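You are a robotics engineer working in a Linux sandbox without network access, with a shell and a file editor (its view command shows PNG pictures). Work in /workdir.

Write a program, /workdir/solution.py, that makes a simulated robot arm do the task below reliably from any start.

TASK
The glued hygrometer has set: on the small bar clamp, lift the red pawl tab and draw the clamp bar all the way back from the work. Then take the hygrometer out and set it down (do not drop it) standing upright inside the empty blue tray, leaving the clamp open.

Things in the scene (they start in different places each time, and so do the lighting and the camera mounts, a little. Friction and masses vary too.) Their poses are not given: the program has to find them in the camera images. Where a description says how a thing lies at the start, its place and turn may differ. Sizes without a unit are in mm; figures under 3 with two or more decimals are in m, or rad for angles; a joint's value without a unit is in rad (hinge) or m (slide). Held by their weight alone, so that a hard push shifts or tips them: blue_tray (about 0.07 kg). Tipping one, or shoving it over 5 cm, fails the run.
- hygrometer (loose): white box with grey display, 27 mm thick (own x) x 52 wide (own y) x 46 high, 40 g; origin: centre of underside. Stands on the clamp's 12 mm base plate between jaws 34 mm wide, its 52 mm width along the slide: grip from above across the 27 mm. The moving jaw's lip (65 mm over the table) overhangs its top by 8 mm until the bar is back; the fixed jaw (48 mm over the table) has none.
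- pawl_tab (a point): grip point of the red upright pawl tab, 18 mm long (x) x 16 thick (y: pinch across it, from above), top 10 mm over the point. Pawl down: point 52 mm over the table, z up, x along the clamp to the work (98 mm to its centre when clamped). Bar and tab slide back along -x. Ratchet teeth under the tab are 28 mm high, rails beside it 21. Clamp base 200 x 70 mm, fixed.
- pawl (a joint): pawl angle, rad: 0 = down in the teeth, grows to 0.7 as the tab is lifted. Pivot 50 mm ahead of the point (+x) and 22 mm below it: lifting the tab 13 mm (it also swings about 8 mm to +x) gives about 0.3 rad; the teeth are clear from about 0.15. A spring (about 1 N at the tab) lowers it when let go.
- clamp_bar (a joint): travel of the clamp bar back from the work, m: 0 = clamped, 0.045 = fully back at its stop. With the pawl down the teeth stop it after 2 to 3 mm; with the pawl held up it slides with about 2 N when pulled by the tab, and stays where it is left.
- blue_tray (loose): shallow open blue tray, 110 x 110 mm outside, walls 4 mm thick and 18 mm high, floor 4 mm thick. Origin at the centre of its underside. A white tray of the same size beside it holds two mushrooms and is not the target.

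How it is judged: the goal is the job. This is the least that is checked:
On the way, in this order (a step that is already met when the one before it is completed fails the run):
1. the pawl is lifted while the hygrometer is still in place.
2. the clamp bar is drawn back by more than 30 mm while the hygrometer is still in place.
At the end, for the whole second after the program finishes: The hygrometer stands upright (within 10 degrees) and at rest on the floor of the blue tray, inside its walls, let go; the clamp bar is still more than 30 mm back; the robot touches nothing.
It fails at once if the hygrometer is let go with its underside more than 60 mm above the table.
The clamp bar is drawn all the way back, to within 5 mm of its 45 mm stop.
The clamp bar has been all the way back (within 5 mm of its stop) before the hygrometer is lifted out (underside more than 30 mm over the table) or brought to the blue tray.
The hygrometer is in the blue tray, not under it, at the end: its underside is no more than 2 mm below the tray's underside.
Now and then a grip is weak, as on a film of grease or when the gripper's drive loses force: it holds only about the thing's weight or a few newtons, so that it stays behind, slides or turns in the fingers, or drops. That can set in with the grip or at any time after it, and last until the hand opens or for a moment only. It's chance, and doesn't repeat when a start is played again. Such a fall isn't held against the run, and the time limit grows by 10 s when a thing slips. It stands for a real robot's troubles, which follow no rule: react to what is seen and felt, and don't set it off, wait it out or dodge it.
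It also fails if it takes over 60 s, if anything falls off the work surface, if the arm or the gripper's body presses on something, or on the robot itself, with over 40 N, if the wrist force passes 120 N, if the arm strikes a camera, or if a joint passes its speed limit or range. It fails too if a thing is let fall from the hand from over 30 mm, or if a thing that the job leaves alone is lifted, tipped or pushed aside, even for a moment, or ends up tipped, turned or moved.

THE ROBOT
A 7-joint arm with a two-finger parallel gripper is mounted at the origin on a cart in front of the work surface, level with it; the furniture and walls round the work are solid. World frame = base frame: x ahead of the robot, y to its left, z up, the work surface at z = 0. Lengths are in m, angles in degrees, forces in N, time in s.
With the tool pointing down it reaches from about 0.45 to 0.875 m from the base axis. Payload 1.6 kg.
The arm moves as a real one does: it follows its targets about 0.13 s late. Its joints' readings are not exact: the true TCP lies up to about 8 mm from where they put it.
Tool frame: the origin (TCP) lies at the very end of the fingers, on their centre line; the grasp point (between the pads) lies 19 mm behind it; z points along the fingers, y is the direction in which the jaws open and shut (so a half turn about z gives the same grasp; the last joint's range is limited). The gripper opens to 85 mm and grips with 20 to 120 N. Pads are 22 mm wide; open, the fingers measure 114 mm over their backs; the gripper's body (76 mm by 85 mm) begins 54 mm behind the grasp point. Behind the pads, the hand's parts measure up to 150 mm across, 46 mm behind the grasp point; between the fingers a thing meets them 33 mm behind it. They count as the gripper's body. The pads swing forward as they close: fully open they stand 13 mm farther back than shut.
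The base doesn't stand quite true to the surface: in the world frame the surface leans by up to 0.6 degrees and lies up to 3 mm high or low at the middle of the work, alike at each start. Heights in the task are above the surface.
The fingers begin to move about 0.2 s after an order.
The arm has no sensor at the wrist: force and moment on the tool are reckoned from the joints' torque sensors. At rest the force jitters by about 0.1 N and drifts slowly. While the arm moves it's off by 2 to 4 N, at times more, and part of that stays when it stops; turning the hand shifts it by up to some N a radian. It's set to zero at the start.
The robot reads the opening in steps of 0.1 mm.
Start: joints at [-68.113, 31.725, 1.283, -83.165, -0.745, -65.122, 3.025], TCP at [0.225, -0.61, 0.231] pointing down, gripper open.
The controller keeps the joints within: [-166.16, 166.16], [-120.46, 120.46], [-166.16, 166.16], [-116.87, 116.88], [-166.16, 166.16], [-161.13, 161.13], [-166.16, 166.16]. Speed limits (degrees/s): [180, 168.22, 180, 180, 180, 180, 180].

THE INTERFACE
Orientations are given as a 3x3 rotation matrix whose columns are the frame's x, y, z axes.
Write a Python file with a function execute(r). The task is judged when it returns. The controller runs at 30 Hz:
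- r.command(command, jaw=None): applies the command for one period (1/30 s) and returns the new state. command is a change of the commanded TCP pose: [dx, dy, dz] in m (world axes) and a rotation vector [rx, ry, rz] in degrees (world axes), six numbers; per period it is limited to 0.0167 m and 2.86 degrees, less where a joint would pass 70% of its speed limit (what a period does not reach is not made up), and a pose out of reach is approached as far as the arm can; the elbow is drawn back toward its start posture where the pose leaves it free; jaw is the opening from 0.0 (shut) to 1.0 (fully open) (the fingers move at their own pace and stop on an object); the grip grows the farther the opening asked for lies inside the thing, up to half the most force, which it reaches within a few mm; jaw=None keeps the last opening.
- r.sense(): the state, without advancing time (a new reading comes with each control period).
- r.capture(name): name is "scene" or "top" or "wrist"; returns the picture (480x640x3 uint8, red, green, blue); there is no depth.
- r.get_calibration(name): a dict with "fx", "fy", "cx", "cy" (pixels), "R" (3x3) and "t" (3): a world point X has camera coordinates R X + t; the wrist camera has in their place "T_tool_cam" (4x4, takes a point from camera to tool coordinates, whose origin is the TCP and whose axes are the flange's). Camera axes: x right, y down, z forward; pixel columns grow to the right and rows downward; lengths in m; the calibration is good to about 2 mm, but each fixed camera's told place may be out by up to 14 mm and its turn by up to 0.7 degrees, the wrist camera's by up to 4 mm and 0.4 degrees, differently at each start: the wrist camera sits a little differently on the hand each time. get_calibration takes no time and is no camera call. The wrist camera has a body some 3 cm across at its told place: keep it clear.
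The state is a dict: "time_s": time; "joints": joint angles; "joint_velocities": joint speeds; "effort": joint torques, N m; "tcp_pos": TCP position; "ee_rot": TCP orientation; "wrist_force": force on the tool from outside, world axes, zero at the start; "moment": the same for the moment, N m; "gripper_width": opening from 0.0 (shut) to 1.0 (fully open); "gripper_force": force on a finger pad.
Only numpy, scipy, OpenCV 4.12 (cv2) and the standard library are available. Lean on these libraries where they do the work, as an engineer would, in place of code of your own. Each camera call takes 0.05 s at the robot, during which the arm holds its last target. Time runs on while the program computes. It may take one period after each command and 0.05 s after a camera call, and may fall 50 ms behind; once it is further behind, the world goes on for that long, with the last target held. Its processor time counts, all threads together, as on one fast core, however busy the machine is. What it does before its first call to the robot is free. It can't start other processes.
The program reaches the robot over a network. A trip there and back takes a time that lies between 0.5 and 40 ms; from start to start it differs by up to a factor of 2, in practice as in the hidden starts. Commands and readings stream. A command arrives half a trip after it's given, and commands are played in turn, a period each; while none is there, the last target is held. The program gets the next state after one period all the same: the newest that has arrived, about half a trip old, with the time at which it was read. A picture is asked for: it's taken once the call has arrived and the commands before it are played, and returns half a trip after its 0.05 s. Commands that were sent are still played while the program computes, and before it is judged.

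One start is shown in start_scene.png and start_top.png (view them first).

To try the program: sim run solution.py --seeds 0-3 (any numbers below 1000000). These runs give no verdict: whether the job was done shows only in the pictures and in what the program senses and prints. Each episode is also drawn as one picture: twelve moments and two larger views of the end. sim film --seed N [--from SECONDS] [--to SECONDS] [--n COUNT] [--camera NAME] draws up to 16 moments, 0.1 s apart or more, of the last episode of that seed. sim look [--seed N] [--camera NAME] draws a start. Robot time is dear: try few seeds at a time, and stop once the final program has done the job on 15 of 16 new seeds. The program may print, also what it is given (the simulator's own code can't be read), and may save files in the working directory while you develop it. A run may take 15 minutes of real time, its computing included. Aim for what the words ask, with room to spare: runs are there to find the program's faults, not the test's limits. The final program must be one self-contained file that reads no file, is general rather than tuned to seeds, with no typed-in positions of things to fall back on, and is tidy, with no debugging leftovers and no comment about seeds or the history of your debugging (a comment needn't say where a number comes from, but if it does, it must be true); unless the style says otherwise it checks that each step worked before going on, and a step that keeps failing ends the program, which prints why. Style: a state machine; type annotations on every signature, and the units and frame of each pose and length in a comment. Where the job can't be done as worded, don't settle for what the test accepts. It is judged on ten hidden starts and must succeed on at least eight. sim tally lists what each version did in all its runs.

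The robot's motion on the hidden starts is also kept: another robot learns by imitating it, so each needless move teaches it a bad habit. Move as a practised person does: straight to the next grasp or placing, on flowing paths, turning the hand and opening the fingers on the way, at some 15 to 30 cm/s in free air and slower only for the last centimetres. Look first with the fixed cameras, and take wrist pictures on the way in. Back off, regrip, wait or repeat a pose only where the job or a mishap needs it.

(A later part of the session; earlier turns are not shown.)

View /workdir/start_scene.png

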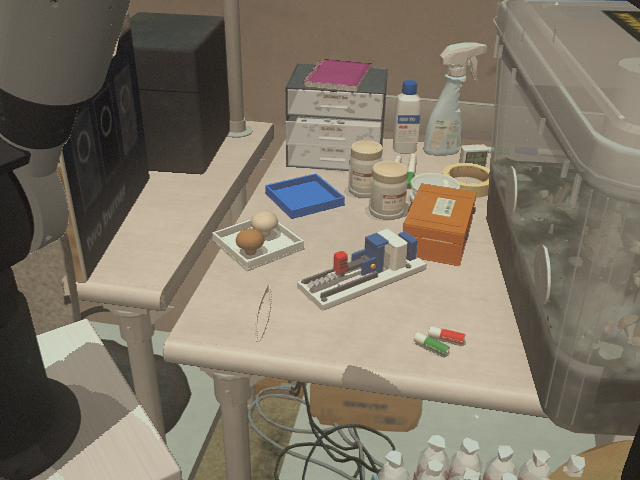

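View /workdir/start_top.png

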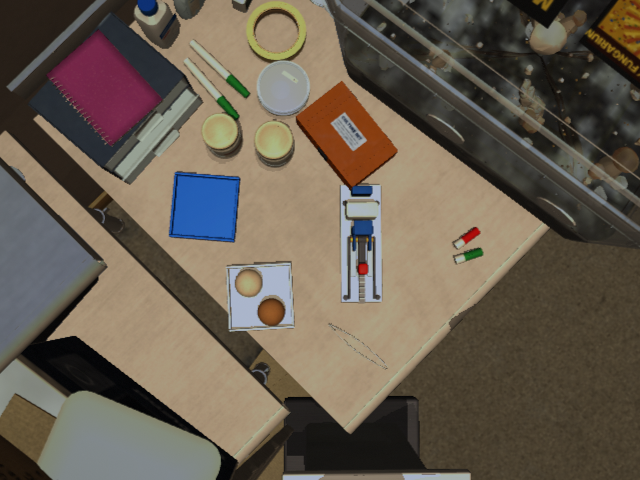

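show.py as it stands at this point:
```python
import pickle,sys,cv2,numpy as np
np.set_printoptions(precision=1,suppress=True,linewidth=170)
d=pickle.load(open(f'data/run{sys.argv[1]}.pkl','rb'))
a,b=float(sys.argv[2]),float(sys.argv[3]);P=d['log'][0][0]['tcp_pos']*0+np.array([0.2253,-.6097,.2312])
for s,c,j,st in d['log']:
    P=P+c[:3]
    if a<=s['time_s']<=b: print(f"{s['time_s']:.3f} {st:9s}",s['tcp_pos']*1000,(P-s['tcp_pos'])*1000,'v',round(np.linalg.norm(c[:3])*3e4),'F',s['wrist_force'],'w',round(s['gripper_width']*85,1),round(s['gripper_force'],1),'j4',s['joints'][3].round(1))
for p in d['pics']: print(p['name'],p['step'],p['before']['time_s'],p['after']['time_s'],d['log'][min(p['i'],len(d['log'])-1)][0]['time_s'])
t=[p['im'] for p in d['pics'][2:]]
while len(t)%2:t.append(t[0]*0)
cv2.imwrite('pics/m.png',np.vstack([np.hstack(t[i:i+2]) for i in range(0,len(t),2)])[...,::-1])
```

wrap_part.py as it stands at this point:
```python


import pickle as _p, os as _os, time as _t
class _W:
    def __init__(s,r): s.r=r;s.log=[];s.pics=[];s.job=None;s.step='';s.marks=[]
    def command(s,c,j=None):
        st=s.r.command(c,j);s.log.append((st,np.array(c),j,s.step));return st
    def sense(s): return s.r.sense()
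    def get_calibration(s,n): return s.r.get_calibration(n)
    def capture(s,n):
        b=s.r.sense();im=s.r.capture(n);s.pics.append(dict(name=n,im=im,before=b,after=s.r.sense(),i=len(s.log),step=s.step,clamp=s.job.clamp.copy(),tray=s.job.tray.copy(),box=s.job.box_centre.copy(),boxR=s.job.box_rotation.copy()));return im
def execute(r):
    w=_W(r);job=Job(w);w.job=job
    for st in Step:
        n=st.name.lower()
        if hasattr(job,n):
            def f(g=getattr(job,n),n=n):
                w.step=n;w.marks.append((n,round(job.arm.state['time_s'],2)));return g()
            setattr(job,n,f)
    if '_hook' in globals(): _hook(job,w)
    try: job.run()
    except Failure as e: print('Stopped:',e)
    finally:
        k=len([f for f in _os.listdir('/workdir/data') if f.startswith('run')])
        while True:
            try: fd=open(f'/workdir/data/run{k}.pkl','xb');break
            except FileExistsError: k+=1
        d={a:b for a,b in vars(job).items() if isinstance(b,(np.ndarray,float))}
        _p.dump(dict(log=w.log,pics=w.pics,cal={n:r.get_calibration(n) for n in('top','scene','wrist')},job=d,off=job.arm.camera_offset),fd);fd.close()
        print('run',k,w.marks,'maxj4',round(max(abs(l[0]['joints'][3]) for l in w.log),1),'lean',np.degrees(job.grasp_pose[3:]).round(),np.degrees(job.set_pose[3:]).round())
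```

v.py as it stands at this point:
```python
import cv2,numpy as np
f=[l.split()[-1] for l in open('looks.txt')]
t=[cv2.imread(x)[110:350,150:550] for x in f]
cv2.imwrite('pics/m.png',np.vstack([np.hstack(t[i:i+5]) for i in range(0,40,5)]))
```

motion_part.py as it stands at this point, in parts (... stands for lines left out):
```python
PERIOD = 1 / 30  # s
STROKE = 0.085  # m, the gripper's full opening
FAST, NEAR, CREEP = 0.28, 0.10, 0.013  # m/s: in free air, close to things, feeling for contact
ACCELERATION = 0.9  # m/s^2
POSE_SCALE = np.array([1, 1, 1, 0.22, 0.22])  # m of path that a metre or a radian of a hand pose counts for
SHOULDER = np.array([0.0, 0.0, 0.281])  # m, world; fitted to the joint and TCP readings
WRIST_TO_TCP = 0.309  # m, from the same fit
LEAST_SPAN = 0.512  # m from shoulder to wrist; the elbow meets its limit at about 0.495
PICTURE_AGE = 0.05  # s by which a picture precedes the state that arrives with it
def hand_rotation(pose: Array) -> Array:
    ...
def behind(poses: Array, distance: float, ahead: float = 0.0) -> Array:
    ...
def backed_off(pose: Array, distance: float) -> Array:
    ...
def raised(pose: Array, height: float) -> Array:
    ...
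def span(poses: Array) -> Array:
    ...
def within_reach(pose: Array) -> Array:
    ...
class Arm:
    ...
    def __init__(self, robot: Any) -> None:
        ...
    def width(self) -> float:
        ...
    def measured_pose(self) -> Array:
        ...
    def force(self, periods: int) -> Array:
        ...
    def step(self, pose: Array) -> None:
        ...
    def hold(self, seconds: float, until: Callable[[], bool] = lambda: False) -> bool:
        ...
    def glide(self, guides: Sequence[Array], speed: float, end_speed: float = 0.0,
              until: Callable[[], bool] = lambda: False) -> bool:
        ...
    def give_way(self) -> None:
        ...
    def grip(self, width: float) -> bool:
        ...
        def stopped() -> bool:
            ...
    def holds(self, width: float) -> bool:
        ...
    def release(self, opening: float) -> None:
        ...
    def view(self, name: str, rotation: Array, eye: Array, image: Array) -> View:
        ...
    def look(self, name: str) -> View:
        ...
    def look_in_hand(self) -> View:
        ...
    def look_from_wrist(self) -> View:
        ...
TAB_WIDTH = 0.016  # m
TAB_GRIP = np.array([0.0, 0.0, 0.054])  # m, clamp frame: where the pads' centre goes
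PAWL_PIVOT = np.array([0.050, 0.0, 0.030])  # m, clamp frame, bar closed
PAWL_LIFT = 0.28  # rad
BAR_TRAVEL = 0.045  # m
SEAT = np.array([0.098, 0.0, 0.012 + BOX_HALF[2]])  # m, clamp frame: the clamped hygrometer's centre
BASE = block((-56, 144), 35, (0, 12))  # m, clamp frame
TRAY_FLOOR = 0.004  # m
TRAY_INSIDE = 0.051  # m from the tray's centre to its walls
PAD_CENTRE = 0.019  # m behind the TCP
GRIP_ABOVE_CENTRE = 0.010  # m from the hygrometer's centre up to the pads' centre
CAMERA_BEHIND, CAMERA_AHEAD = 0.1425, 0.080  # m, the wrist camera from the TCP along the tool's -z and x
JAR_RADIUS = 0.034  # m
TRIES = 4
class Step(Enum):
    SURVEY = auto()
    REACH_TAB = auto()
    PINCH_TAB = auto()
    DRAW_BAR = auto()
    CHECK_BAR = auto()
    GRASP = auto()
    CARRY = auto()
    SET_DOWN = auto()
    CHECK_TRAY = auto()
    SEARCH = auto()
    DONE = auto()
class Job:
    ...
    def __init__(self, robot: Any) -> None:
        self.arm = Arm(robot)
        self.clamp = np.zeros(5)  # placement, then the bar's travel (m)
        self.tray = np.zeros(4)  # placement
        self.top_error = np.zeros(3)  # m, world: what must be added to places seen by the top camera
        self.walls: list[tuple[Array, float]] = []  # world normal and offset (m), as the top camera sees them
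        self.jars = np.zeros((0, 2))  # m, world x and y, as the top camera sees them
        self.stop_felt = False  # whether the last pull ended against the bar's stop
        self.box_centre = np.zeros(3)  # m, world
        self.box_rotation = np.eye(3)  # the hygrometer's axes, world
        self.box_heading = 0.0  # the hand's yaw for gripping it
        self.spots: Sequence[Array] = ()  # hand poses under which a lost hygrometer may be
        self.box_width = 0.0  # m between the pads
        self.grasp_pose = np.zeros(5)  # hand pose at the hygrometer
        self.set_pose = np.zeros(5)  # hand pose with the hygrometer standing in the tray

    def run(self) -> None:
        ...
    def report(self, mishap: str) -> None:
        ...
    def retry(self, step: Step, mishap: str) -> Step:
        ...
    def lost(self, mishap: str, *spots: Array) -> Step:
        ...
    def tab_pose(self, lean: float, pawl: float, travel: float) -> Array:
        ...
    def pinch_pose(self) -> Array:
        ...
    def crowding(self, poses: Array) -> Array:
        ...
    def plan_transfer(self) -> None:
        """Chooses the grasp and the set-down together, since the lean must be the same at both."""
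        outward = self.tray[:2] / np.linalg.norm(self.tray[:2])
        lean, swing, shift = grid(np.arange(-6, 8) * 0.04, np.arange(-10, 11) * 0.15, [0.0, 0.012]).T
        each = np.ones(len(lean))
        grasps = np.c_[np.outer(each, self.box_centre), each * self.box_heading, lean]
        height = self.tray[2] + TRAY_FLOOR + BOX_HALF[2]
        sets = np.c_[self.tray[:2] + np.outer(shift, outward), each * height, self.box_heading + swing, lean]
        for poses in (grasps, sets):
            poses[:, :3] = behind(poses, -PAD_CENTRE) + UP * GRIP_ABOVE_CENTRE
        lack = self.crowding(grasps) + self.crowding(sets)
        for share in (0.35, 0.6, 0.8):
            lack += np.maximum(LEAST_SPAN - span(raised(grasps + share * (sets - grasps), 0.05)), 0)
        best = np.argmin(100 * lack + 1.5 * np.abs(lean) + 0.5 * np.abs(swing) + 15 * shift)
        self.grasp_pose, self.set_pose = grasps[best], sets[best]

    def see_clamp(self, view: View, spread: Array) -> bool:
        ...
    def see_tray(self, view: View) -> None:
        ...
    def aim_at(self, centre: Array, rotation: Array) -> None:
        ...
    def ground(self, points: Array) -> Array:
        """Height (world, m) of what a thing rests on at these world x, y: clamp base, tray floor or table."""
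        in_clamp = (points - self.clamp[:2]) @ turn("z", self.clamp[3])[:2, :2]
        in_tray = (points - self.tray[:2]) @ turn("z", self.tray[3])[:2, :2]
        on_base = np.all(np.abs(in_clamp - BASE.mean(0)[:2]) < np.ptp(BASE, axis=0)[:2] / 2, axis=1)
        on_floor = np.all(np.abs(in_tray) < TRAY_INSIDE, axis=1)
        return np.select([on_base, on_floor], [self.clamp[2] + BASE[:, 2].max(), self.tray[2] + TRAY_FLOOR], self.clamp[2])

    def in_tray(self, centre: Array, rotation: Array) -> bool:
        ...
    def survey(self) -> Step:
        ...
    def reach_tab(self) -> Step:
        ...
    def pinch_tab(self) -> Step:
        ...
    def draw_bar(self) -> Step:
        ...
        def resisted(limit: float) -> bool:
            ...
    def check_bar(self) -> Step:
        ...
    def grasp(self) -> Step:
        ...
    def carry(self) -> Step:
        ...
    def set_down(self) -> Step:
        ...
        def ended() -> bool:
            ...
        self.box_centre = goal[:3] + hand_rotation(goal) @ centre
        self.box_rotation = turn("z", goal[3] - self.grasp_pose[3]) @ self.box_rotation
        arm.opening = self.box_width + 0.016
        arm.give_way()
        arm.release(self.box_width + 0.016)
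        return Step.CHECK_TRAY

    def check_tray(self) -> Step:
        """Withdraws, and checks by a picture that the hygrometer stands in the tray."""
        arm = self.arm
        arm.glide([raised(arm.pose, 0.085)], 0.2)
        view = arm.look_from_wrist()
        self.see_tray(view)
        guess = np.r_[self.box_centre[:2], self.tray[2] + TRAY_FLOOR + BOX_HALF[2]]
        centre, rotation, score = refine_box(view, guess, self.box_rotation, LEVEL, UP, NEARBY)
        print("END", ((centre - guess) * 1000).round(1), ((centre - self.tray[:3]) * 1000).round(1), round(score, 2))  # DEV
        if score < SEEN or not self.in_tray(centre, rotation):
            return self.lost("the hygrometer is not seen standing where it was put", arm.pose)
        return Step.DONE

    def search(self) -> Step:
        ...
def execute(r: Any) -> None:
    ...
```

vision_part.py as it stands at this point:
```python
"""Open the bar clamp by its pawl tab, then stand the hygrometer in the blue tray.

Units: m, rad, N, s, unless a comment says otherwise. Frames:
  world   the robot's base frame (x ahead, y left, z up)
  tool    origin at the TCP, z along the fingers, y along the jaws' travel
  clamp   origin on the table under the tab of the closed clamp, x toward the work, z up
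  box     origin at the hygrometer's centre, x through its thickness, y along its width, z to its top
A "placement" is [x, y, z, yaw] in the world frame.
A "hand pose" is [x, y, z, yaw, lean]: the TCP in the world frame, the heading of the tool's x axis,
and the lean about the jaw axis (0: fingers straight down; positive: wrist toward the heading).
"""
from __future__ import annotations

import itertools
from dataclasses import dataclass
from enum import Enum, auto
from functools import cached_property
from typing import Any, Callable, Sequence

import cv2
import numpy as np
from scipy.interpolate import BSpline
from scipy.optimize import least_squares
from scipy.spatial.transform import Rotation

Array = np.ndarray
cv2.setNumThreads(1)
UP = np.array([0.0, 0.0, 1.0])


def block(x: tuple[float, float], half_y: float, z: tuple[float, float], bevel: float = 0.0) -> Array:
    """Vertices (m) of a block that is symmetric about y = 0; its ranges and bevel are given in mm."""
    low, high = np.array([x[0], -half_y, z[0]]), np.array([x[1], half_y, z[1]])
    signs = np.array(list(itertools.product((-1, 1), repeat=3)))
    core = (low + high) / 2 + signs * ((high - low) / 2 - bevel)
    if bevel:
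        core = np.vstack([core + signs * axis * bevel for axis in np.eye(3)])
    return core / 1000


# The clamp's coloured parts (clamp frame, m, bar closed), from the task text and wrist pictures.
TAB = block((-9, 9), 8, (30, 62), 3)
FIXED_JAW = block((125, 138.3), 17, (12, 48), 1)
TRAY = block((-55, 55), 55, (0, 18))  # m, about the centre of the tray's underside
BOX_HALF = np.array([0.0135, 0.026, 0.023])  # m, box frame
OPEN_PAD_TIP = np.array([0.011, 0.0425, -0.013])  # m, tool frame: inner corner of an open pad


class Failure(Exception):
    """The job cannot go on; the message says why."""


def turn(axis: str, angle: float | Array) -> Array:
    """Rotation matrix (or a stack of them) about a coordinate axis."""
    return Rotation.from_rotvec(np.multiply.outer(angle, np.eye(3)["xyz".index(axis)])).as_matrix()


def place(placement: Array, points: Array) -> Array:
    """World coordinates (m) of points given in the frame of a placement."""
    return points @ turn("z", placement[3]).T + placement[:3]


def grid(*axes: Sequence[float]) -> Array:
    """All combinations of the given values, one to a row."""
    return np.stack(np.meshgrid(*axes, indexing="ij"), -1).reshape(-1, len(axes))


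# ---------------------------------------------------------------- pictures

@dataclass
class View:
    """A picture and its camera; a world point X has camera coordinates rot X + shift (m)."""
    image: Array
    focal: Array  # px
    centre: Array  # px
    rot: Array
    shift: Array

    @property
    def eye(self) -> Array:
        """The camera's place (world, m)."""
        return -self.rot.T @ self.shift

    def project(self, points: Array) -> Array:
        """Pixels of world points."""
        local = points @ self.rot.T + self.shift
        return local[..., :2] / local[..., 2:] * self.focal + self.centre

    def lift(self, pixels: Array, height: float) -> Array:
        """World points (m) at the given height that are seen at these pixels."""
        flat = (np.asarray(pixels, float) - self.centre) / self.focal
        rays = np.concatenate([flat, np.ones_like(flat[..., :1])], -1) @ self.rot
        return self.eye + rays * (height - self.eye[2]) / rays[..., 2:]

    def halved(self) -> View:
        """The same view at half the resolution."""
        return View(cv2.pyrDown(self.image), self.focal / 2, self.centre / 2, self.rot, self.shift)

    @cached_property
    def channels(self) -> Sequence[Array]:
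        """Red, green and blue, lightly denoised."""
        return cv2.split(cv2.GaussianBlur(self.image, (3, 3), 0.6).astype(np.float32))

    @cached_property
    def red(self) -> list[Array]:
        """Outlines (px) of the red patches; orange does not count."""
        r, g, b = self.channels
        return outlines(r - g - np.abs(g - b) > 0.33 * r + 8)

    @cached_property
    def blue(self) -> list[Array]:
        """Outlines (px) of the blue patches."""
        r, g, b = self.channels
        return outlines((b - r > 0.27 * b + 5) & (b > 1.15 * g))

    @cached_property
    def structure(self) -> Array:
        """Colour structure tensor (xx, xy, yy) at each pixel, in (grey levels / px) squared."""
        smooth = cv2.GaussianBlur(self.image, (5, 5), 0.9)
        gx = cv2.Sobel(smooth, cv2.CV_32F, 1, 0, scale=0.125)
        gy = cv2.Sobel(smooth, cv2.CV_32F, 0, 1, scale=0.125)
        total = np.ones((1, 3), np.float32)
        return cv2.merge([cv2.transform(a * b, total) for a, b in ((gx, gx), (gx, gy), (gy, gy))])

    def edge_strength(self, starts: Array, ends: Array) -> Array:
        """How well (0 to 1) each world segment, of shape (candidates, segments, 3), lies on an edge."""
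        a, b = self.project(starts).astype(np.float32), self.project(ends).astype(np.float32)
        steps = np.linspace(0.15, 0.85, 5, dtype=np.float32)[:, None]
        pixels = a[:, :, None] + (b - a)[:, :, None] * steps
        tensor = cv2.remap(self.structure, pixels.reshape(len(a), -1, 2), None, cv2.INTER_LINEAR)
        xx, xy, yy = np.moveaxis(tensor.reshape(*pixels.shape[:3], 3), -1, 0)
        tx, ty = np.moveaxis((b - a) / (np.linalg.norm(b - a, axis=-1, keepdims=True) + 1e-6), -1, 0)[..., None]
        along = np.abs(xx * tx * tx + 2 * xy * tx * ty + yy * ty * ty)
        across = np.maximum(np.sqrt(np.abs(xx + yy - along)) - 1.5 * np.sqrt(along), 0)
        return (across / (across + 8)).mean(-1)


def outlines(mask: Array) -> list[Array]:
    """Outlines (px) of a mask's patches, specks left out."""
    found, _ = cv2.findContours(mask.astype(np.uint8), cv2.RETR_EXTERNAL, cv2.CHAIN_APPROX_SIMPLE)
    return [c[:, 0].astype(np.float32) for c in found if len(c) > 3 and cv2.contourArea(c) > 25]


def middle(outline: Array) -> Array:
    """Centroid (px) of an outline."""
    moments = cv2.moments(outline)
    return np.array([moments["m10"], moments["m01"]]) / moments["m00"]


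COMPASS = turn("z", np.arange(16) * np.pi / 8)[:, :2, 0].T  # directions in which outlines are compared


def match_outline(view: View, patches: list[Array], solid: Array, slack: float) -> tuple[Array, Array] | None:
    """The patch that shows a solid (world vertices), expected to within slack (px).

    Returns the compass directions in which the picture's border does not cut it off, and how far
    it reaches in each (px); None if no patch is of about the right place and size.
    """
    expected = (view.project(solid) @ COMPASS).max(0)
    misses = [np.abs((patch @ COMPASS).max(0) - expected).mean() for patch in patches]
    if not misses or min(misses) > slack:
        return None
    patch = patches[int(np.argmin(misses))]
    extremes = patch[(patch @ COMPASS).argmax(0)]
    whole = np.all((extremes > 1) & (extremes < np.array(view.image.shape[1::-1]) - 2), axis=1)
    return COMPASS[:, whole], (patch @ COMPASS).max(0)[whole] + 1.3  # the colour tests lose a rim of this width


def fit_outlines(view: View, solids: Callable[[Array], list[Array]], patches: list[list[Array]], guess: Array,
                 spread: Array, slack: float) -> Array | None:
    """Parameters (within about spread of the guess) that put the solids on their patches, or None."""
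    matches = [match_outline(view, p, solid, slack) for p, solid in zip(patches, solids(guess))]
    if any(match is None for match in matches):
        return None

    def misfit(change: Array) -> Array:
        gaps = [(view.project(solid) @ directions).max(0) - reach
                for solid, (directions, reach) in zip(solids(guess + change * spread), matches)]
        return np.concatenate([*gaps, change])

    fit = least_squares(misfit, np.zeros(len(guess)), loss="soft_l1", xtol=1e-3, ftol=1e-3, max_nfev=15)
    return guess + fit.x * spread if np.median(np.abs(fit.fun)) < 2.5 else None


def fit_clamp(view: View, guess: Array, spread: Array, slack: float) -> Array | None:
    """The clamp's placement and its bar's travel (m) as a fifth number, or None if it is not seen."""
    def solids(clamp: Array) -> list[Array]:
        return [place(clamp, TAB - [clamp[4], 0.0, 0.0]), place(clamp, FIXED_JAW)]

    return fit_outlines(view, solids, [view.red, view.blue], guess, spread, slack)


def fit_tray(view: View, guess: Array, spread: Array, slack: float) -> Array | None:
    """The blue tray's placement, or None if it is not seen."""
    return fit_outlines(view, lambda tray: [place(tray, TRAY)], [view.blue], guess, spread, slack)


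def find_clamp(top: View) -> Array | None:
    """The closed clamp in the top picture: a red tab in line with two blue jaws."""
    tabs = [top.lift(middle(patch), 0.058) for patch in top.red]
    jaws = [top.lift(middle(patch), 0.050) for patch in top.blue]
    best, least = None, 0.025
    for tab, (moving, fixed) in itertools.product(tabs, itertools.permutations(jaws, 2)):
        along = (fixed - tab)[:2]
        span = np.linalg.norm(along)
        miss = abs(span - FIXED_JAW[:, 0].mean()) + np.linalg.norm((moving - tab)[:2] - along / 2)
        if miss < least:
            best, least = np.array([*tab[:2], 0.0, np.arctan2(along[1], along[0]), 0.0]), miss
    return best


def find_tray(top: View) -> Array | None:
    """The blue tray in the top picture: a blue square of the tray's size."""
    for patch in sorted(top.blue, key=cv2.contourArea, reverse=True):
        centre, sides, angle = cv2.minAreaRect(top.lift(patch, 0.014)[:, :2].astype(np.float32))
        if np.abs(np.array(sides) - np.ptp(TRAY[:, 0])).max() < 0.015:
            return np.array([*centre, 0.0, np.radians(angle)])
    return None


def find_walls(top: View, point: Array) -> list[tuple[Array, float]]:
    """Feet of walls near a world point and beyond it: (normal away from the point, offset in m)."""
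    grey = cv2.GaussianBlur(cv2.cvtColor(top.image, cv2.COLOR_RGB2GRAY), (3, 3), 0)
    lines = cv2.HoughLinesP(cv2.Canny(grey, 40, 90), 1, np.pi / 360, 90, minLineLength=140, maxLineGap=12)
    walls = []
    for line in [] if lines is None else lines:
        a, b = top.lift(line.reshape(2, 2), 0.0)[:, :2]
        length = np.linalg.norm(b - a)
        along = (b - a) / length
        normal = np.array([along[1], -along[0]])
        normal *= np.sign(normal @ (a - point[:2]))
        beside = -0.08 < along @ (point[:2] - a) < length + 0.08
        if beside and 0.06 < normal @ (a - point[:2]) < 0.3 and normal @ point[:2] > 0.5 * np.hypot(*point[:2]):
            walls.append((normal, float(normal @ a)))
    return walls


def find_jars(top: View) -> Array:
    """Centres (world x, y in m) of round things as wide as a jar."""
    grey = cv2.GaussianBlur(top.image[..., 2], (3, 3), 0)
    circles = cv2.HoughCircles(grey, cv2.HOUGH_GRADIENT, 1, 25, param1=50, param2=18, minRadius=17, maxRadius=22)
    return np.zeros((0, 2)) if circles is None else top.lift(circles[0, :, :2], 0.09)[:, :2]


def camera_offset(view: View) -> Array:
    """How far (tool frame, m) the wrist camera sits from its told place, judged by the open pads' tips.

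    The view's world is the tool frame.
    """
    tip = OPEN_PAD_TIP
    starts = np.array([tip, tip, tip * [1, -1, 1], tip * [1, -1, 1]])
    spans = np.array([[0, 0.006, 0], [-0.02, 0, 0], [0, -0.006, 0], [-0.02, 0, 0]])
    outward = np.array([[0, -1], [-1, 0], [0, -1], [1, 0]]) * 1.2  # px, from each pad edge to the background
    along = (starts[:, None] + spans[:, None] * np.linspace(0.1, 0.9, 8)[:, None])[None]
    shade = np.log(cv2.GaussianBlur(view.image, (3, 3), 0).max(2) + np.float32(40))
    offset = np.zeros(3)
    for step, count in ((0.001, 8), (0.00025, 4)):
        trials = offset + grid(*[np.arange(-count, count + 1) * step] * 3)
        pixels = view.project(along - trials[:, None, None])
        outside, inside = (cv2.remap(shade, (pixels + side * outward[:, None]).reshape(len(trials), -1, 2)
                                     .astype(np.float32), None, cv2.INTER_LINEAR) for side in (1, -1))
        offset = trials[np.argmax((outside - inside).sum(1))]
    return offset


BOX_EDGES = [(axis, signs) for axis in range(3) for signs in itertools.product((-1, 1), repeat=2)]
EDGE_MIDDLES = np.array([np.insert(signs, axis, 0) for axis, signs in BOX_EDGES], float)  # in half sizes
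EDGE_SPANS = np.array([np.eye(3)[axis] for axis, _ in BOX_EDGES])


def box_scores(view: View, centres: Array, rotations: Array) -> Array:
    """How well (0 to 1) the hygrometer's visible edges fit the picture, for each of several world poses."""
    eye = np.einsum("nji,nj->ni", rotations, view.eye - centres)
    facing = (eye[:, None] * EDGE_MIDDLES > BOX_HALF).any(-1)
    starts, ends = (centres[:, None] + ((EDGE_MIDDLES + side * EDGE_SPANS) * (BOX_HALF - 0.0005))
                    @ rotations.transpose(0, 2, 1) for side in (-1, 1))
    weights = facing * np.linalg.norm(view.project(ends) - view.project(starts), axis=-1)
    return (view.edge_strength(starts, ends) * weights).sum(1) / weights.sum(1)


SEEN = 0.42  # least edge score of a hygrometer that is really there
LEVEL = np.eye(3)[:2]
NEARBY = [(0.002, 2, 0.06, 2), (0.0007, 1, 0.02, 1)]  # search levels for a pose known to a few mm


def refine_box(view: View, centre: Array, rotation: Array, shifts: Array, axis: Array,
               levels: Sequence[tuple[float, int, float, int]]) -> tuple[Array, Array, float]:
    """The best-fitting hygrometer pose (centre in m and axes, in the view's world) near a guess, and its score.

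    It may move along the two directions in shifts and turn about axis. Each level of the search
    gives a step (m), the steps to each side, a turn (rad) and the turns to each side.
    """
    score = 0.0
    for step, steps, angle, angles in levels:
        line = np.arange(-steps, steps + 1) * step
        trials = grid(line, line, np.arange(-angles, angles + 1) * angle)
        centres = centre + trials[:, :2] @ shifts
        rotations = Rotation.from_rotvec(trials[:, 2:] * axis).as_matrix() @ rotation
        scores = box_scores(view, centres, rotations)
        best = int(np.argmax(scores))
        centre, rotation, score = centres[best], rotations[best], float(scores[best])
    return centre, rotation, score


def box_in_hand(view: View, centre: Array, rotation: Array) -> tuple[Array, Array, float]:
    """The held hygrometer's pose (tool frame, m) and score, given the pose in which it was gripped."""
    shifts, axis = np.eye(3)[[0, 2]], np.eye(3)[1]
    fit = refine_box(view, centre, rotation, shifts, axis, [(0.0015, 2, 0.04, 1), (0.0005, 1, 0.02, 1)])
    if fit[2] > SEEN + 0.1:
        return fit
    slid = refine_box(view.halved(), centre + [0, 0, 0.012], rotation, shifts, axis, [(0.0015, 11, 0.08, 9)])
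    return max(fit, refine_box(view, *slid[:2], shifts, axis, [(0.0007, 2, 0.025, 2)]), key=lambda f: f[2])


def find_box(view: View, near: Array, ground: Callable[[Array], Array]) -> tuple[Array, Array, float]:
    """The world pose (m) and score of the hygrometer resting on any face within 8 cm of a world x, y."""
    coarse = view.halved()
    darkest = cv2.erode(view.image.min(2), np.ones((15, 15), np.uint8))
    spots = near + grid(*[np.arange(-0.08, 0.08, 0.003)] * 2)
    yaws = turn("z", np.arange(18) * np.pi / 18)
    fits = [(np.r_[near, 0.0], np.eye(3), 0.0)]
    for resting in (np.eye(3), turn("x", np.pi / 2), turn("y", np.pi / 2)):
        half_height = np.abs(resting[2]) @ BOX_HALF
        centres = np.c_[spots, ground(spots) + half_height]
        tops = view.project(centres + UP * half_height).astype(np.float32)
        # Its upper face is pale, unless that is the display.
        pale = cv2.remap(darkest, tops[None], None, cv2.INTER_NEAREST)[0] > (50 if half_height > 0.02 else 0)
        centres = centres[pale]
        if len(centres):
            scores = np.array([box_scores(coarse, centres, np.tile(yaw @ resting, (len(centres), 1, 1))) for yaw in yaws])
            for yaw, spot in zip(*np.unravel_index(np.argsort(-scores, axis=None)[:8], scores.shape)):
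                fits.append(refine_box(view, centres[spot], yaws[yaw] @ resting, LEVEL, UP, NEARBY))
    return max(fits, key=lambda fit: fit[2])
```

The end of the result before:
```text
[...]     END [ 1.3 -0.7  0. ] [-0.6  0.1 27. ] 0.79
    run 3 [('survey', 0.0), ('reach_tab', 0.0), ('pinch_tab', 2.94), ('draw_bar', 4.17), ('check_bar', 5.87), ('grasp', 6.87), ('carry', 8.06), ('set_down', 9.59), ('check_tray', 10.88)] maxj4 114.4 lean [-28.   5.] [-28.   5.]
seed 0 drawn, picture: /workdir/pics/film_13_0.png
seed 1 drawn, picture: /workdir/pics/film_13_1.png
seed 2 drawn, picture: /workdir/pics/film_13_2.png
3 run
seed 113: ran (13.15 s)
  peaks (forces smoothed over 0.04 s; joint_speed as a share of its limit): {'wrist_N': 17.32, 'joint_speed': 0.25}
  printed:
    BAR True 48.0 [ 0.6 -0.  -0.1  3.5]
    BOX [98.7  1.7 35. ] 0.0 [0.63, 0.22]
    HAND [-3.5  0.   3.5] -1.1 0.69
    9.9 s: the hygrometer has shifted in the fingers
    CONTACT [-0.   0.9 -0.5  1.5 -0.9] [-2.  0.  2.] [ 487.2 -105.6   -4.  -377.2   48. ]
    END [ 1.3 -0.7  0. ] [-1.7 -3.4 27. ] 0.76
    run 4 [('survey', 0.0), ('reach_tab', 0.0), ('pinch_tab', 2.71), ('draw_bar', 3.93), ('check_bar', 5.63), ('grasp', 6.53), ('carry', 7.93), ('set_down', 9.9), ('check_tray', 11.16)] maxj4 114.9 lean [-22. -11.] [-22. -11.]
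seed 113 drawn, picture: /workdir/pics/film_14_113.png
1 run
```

```bash
cd /workdir; cat > ev.py <<'E'
exec(open('vision_part.py').read());exec(open('motion_part.py').read())
import pickle,time
np.set_printoptions(precision=2,suppress=True,linewidth=170)
def load(k): return pickle.load(open(f'data/run{k}.pkl','rb'))
class Fake:
    def __init__(s,d,p): s.d,s.p,s.n=d,p,0
    def sense(s): s.n+=1;return s.p['before' if s.n==1 else 'after']
    def get_calibration(s,n): return s.d['cal'][n]
    def capture(s,n): return s.p['im']
def getview(d,step,hand=False,i=0):
    p=[p for p in d['pics'] if p['step']==step and p['name']=='wrist'][i]
    a=Arm(Fake(d,p));a.camera_offset=d['off']
    return (a.look_in_hand() if hand else a.look_from_wrist()),p
def draw(v,c,R,S=3,W=160,H=140):
    I=cv2.resize(v.image,None,fx=S,fy=S,interpolation=cv2.INTER_CUBIC)
    for m,sp in zip(EDGE_MIDDLES,EDGE_SPANS):
        if ((R.T@(v.eye-c))*m>BOX_HALF).any():
            a,b=[(v.project(c+R@((m+s*sp)*BOX_HALF))*S+(S-1)/2).round().astype(int) for s in(-1,1)];cv2.line(I,a,b,(255,0,255))
    m=v.project(c)*S;x=int(np.clip(m[0]-W*S/2,0,(640-W)*S));y=int(np.clip(m[1]-H*S/2,0,(480-H)*S));return I[y:y+H*S,x:x+W*S]
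def save(t,n):
    t=t+[t[0]*0]*(-len(t)%n);cv2.imwrite('pics/m.png',np.vstack([np.hstack(t[i:i+n]) for i in range(0,len(t),n)])[...,::-1])
E
cat > t5.py <<'E'
exec(open('ev.py').read())
t=[]
for k in(1,2,3,4):
    d=load(k);v,p=getview(d,'check_bar');c=d['job']['clamp'];t.append(draw(v,place(c,SEAT),turn('z',c[3])))
for k in(2,3,4):
    d=load(k);v,p=getview(d,'set_down',True);g=d['job']['grasp_pose'];A=hand_rotation(g);t.append(draw(v,A.T@(p['box']-g[:3]),A.T@p['boxR']))
d=load(1);v,p=getview(d,'search');c=d['job']['clamp'];t.append(draw(v,place(c,SEAT),turn('z',c[3])))
for k in(1,2,3,4):
    d=load(k);v,p=getview(d,'reach_tab');c=d['job']['clamp'];t.append(draw(v,place(c,SEAT),turn('z',c[3])))
save(t,4)
E
python3 t5.py; python3 show.py 3 4.0 5.95 | cut -c1-130 | awk 'NR%2==0' | head -32;python3 t5.py
```

View /workdir/pics/m.png

```text
4.033 pinch_tab [439.9  -1.8  32. ] [ 0.7  0.  -0.2] v 0 F [ 1.  -0.1 -0.1] w 26.0 0.0 j4 -114.4
4.100 pinch_tab [439.8  -1.7  32.2] [ 0.7 -0.1 -0.3] v 0 F [2.5 7.6 1.4] w 16.1 4.9 j4 -114.4
4.167 pinch_tab [440.1  -1.2  32.3] [ 0.4 -0.5 -0.4] v 0 F [-2.   1.9  1.7] w 15.0 63.3 j4 -114.4
4.233 draw_bar  [440.2  -1.3  32.4] [ 0.5 -0.5 -0. ] v 7 F [-2.   2.8  0.1] w 14.9 62.9 j4 -114.3
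4.300 draw_bar  [440.2  -1.3  32.6] [ 0.7 -0.6  0.9] v 19 F [-0.1  2.2 -2.4] w 14.9 62.8 j4 -114.2
4.367 draw_bar  [440.3  -1.3  33.4] [ 0.8 -0.7  1.5] v 19 F [ 0.8  1.3 -4.8] w 14.9 62.3 j4 -113.7
4.433 draw_bar  [440.3  -1.4  34.3] [ 0.9 -0.7  1.8] v 19 F [-1.1  4.4 -3.1] w 14.9 62.5 j4 -112.9
4.500 draw_bar  [440.4  -1.4  35.3] [ 1.1 -0.8  2.1] v 19 F [-2.6  5.  -0.6] w 14.9 62.9 j4 -112.0
4.567 draw_bar  [440.5  -1.5  36.5] [ 1.2 -0.9  2.2] v 19 F [-1.5  4.3  1.5] w 14.9 63.1 j4 -111.0
4.633 draw_bar  [440.7  -1.6  37.7] [ 1.3 -0.9  2.2] v 19 F [-1.9  3.7  1.1] w 14.9 63.1 j4 -110.0
4.700 draw_bar  [440.9  -1.7  38.9] [ 1.3 -0.9  2.2] v 19 F [-1.3  2.8  0.6] w 14.9 63.0 j4 -109.1
4.767 draw_bar  [441.1  -1.8  40.2] [ 1.4 -0.9  2.2] v 19 F [-1.6  3.7 -0.6] w 14.9 63.0 j4 -108.1
4.833 draw_bar  [441.3  -1.9  41.4] [ 1.3 -0.9  2.2] v 19 F [-2.2  3.7  0.6] w 14.9 63.0 j4 -107.1
4.900 draw_bar  [441.6  -2.   42.6] [ 1.  -0.8  2.2] v 19 F [-2.1  3.2 -0.1] w 14.9 62.9 j4 -106.2
4.967 draw_bar  [441.9  -2.2  43.8] [-0.9  0.2  2.1] v 42 F [-1.7  3.2  0. ] w 14.9 62.9 j4 -105.2
5.033 draw_bar  [442.1  -2.2  44.7] [-5.2  2.3  1.8] v 74 F [0.6 2.5 0.7] w 15.0 63.3 j4 -104.4
5.100 draw_bar  [441.6  -2.   45.2] [-9.3  4.4  1.5] v 79 F [ 3.8 -0.   5.8] w 15.0 64.1 j4 -103.9
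5.167 draw_bar  [438.8  -0.5  45.9] [-11.2   5.2   0.9] v 79 F [3.2 0.8 5.2] w 15.0 63.9 j4 -103.9
5.233 draw_bar  [434.9   1.5  46.1] [-12.    5.6   0.7] v 79 F [2.9 1.1 8.2] w 15.0 64.3 j4 -104.3
5.300 draw_bar  [429.8   4.1  46.5] [-11.6   5.4   0.3] v 79 F [2.3 1.5 5.9] w 15.0 64.1 j4 -104.9
5.367 draw_bar  [425.    6.5  46.6] [-11.6   5.4   0.2] v 79 F [2.3 2.3 5.3] w 15.0 64.0 j4 -105.6
5.433 draw_bar  [420.4   8.9  46.7] [-11.7   5.3   0.1] v 79 F [2.6 1.4 4.2] w 15.0 63.8 j4 -106.3
5.500 draw_bar  [415.6  11.3  46.7] [-10.1   4.5   0.1] v 42 F [2.9 1.2 4.3] w 15.0 63.9 j4 -107.0
5.567 draw_bar  [410.8  13.7  46.9] [-6.8  2.9 -0. ] v 25 F [3.  2.6 3.5] w 15.0 63.8 j4 -107.7
5.633 draw_bar  [407.3  15.5  47. ] [-4.9  1.9 -0.1] v 25 F [2.9 1.9 1.6] w 15.0 63.6 j4 -108.2
5.700 draw_bar  [405.1  16.6  47. ] [-4.2  1.5 -0.1] v 25 F [3.8 2.1 3.2] w 15.0 63.7 j4 -108.5
5.767 draw_bar  [403.3  17.5  46.9] [-3.9  1.4 -0.1] v 25 F [3.7 2.  4.4] w 15.0 63.8 j4 -108.8
5.833 draw_bar  [402.4  18.   46.7] [-4.5  1.7  0.2] v 25 F [6.3 0.6 5.6] w 15.0 64.1 j4 -109.0
5.900 check_bar [402.3  18.   46.5] [-5.1  2.   0.4] v 0 F [ 8.6 -0.3  3.9] w 15.0 64.0 j4 -109.1
top survey 0.0 0.0583 0.1417
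wrist reach_tab 2.9417 3.0 3.0333
wrist set_down 9.5917 9.65 9.6833
```

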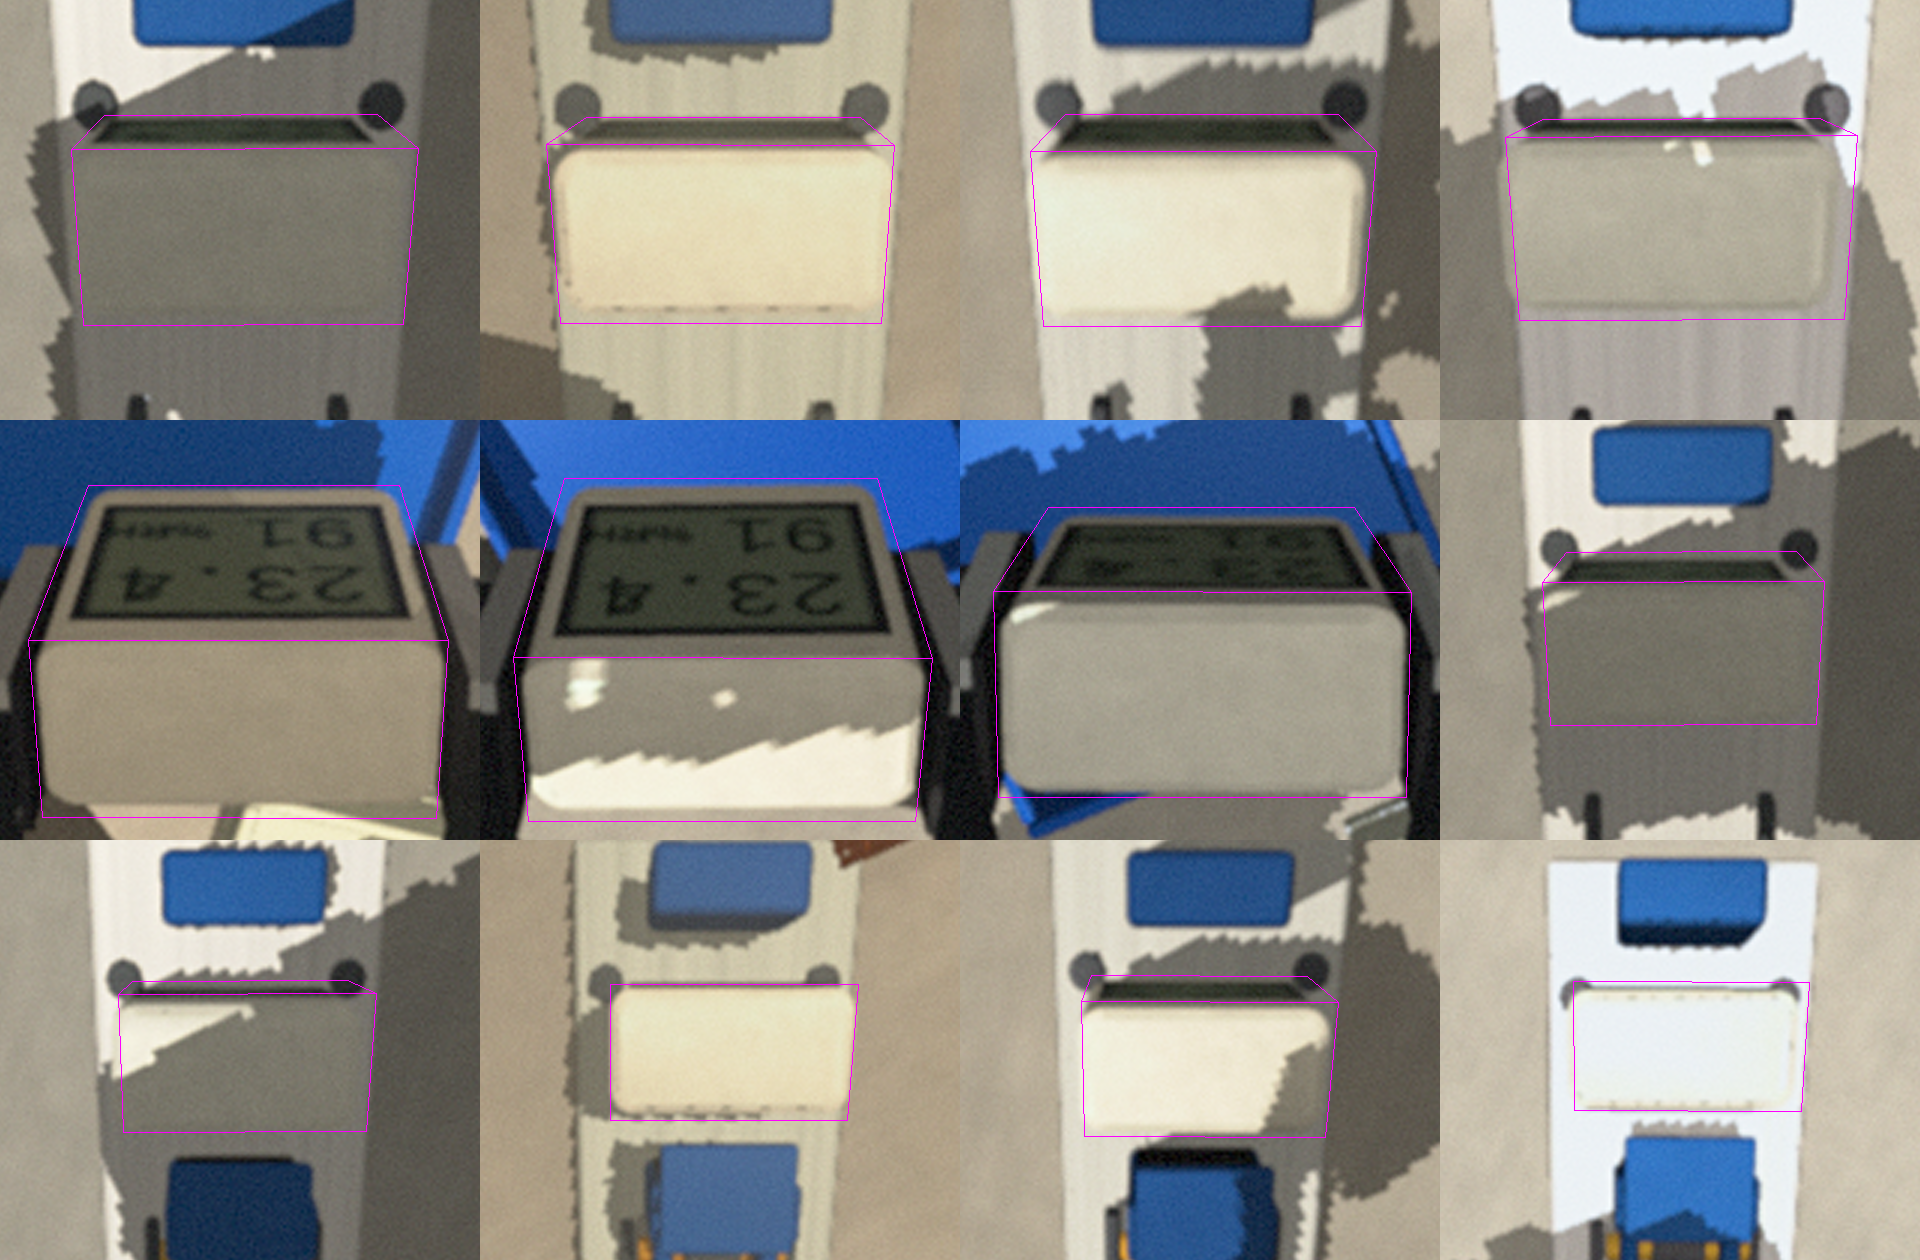

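```bash
cd /workdir; python3 - <<'E'
s=open('vision_part.py').read()
def rep(a,b):
    global s
    assert s.count(a)==1,a
    s=s.replace(a,b)
rep("(BOX_HALF - 0.0005)","(BOX_HALF - BOX_ROUNDING)")
rep("OPEN_PAD_TIP =","BOX_ROUNDING = 0.0012  # m by which its rounded edges make it look smaller\nOPEN_PAD_TIP =")
rep('''        """Colour structure tensor (xx, xy, yy) at each pixel, in (grey levels / px) squared."""
        smooth = cv2.GaussianBlur(self.image, (5, 5), 0.9)
''','''        """Structure tensor (xx, xy, yy) at each pixel, of log brightness and, weighted higher, of tint."""
        logs = cv2.LUT(self.image, np.log(np.arange(256, dtype=np.float32) + 30))
        smooth = cv2.GaussianBlur(cv2.transform(logs, OPPONENTS), (7, 7), SIG)
''')
rep("class Failure","SIG=1.2\nOPPONENTS = np.array([[60, 60, 60], [300, 0, -300], [-170, 340, -170]], np.float32)  # brightness and two tints\n\n\nclass Failure")
rep("        centres = centres[pale]","        centres = centres[pale & np.isfinite(centres[:, 2])]")
open('vision_part.py','w').write(s)
s=open('motion_part.py').read()
rep('''        return np.select([on_base, on_floor], [self.clamp[2] + BASE[:, 2].max(), self.tray[2] + TRAY_FLOOR], self.clamp[2])''','''        on_slide = (np.abs(in_clamp - [-0.005, 0.0]) < [0.055, 0.035]).all(1)
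        heights = [np.nan, self.clamp[2] + BASE[:, 2].max(), self.tray[2] + TRAY_FLOOR]
        return np.select([on_slide, on_base, on_floor], heights, self.clamp[2])''')
open('motion_part.py','w').write(s)
E
cat > t6.py <<'E'
exec(open('ev.py').read())
import sys
Ds=[load(k) for k in range(5)]
base=OPPONENTS.copy()
for SIG,w in((.9,0),(1.2,.4),(1.2,1),(1.5,.6)):
  OPPONENTS=base*np.array([[1],[w],[w]],'f4');print(SIG,w)
  for d in Ds:
    j=Job.__new__(Job);j.__dict__.update(d['job']);row=[]
    for st in('reach_tab','check_bar','check_tray','search'):
        if not any(p['step']==st for p in d['pics']):continue
        v,p=getview(d,st);c=j.clamp
        true=place(c,SEAT) if st!='check_tray' else np.r_[j.tray[:2],j.tray[2]+.027]
        t=time.process_time();ce,R,sc=find_box(v,true[:2]+[.011,.02],j.ground);t=time.process_time()-t
        s0=refine_box(v,true,turn('z',c[3] if st!='check_tray' else j.set_pose[3]),LEVEL,UP,NEARBY)[2]
        row.append(f"{np.linalg.norm(ce-true)*1000:4.0f}mm up{abs(R[2,2]):.0f} {sc:.2f}/{s0:.2f}")
    print(' | '.join(row),round(t,1))
E
python3 t6.py
```

```text
0.9 0
   3mm up1 0.58/0.57 |    4mm up1 0.54/0.54 |    4mm up1 0.64/0.64 0.4
  12mm up0 0.47/0.42 |    3mm up1 0.43/0.43 |    4mm up1 0.42/0.42 0.7
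  26mm up1 0.52/0.51 |   28mm up0 0.58/0.52 |    5mm up1 0.59/0.57 0.5
   1mm up1 0.55/0.55 |    2mm up1 0.54/0.50 |    2mm up1 0.63/0.62 0.4
  46mm up0 0.49/0.40 |    3mm up1 0.53/0.52 |    4mm up1 0.63/0.63 0.4
1.2 0.4
   3mm up1 0.57/0.57 |    3mm up1 0.55/0.55 |    3mm up1 0.73/0.73 0.4
  12mm up0 0.50/0.42 |    3mm up1 0.42/0.41 |    4mm up1 0.41/0.42 0.6
  26mm up1 0.51/0.49 |   27mm up0 0.57/0.50 |    4mm up1 0.71/0.71 0.5
   1mm up1 0.54/0.54 |   28mm up0 0.55/0.49 |    0mm up1 0.71/0.71 0.4
  46mm up0 0.53/0.39 |    3mm up1 0.50/0.50 |    4mm up1 0.71/0.71 0.4
1.2 1
   3mm up1 0.63/0.63 |    2mm up1 0.62/0.61 |    3mm up1 0.81/0.80 0.4
  12mm up0 0.53/0.43 |   28mm up0 0.48/0.40 |   27mm up0 0.60/0.42 0.6
  30mm up0 0.56/0.50 |   27mm up0 0.61/0.50 |    4mm up1 0.81/0.81 0.5
   1mm up1 0.56/0.56 |   28mm up0 0.58/0.52 |    0mm up1 0.79/0.79 0.4
  46mm up0 0.59/0.46 |    2mm up1 0.51/0.50 |    3mm up1 0.79/0.79 0.4
1.5 0.6
   3mm up1 0.56/0.56 |    2mm up1 0.55/0.55 |    3mm up1 0.77/0.76 0.4
  12mm up0 0.50/0.41 |   28mm up0 0.47/0.40 |   21mm up0 0.42/0.41 0.6
  47mm up0 0.52/0.47 |   27mm up0 0.58/0.49 |    4mm up1 0.76/0.76 0.5
   1mm up1 0.53/0.53 |   28mm up0 0.55/0.50 |    0mm up1 0.75/0.75 0.4
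  46mm up0 0.54/0.38 |    3mm up1 0.49/0.48 |    4mm up1 0.75/0.75 0.4
```

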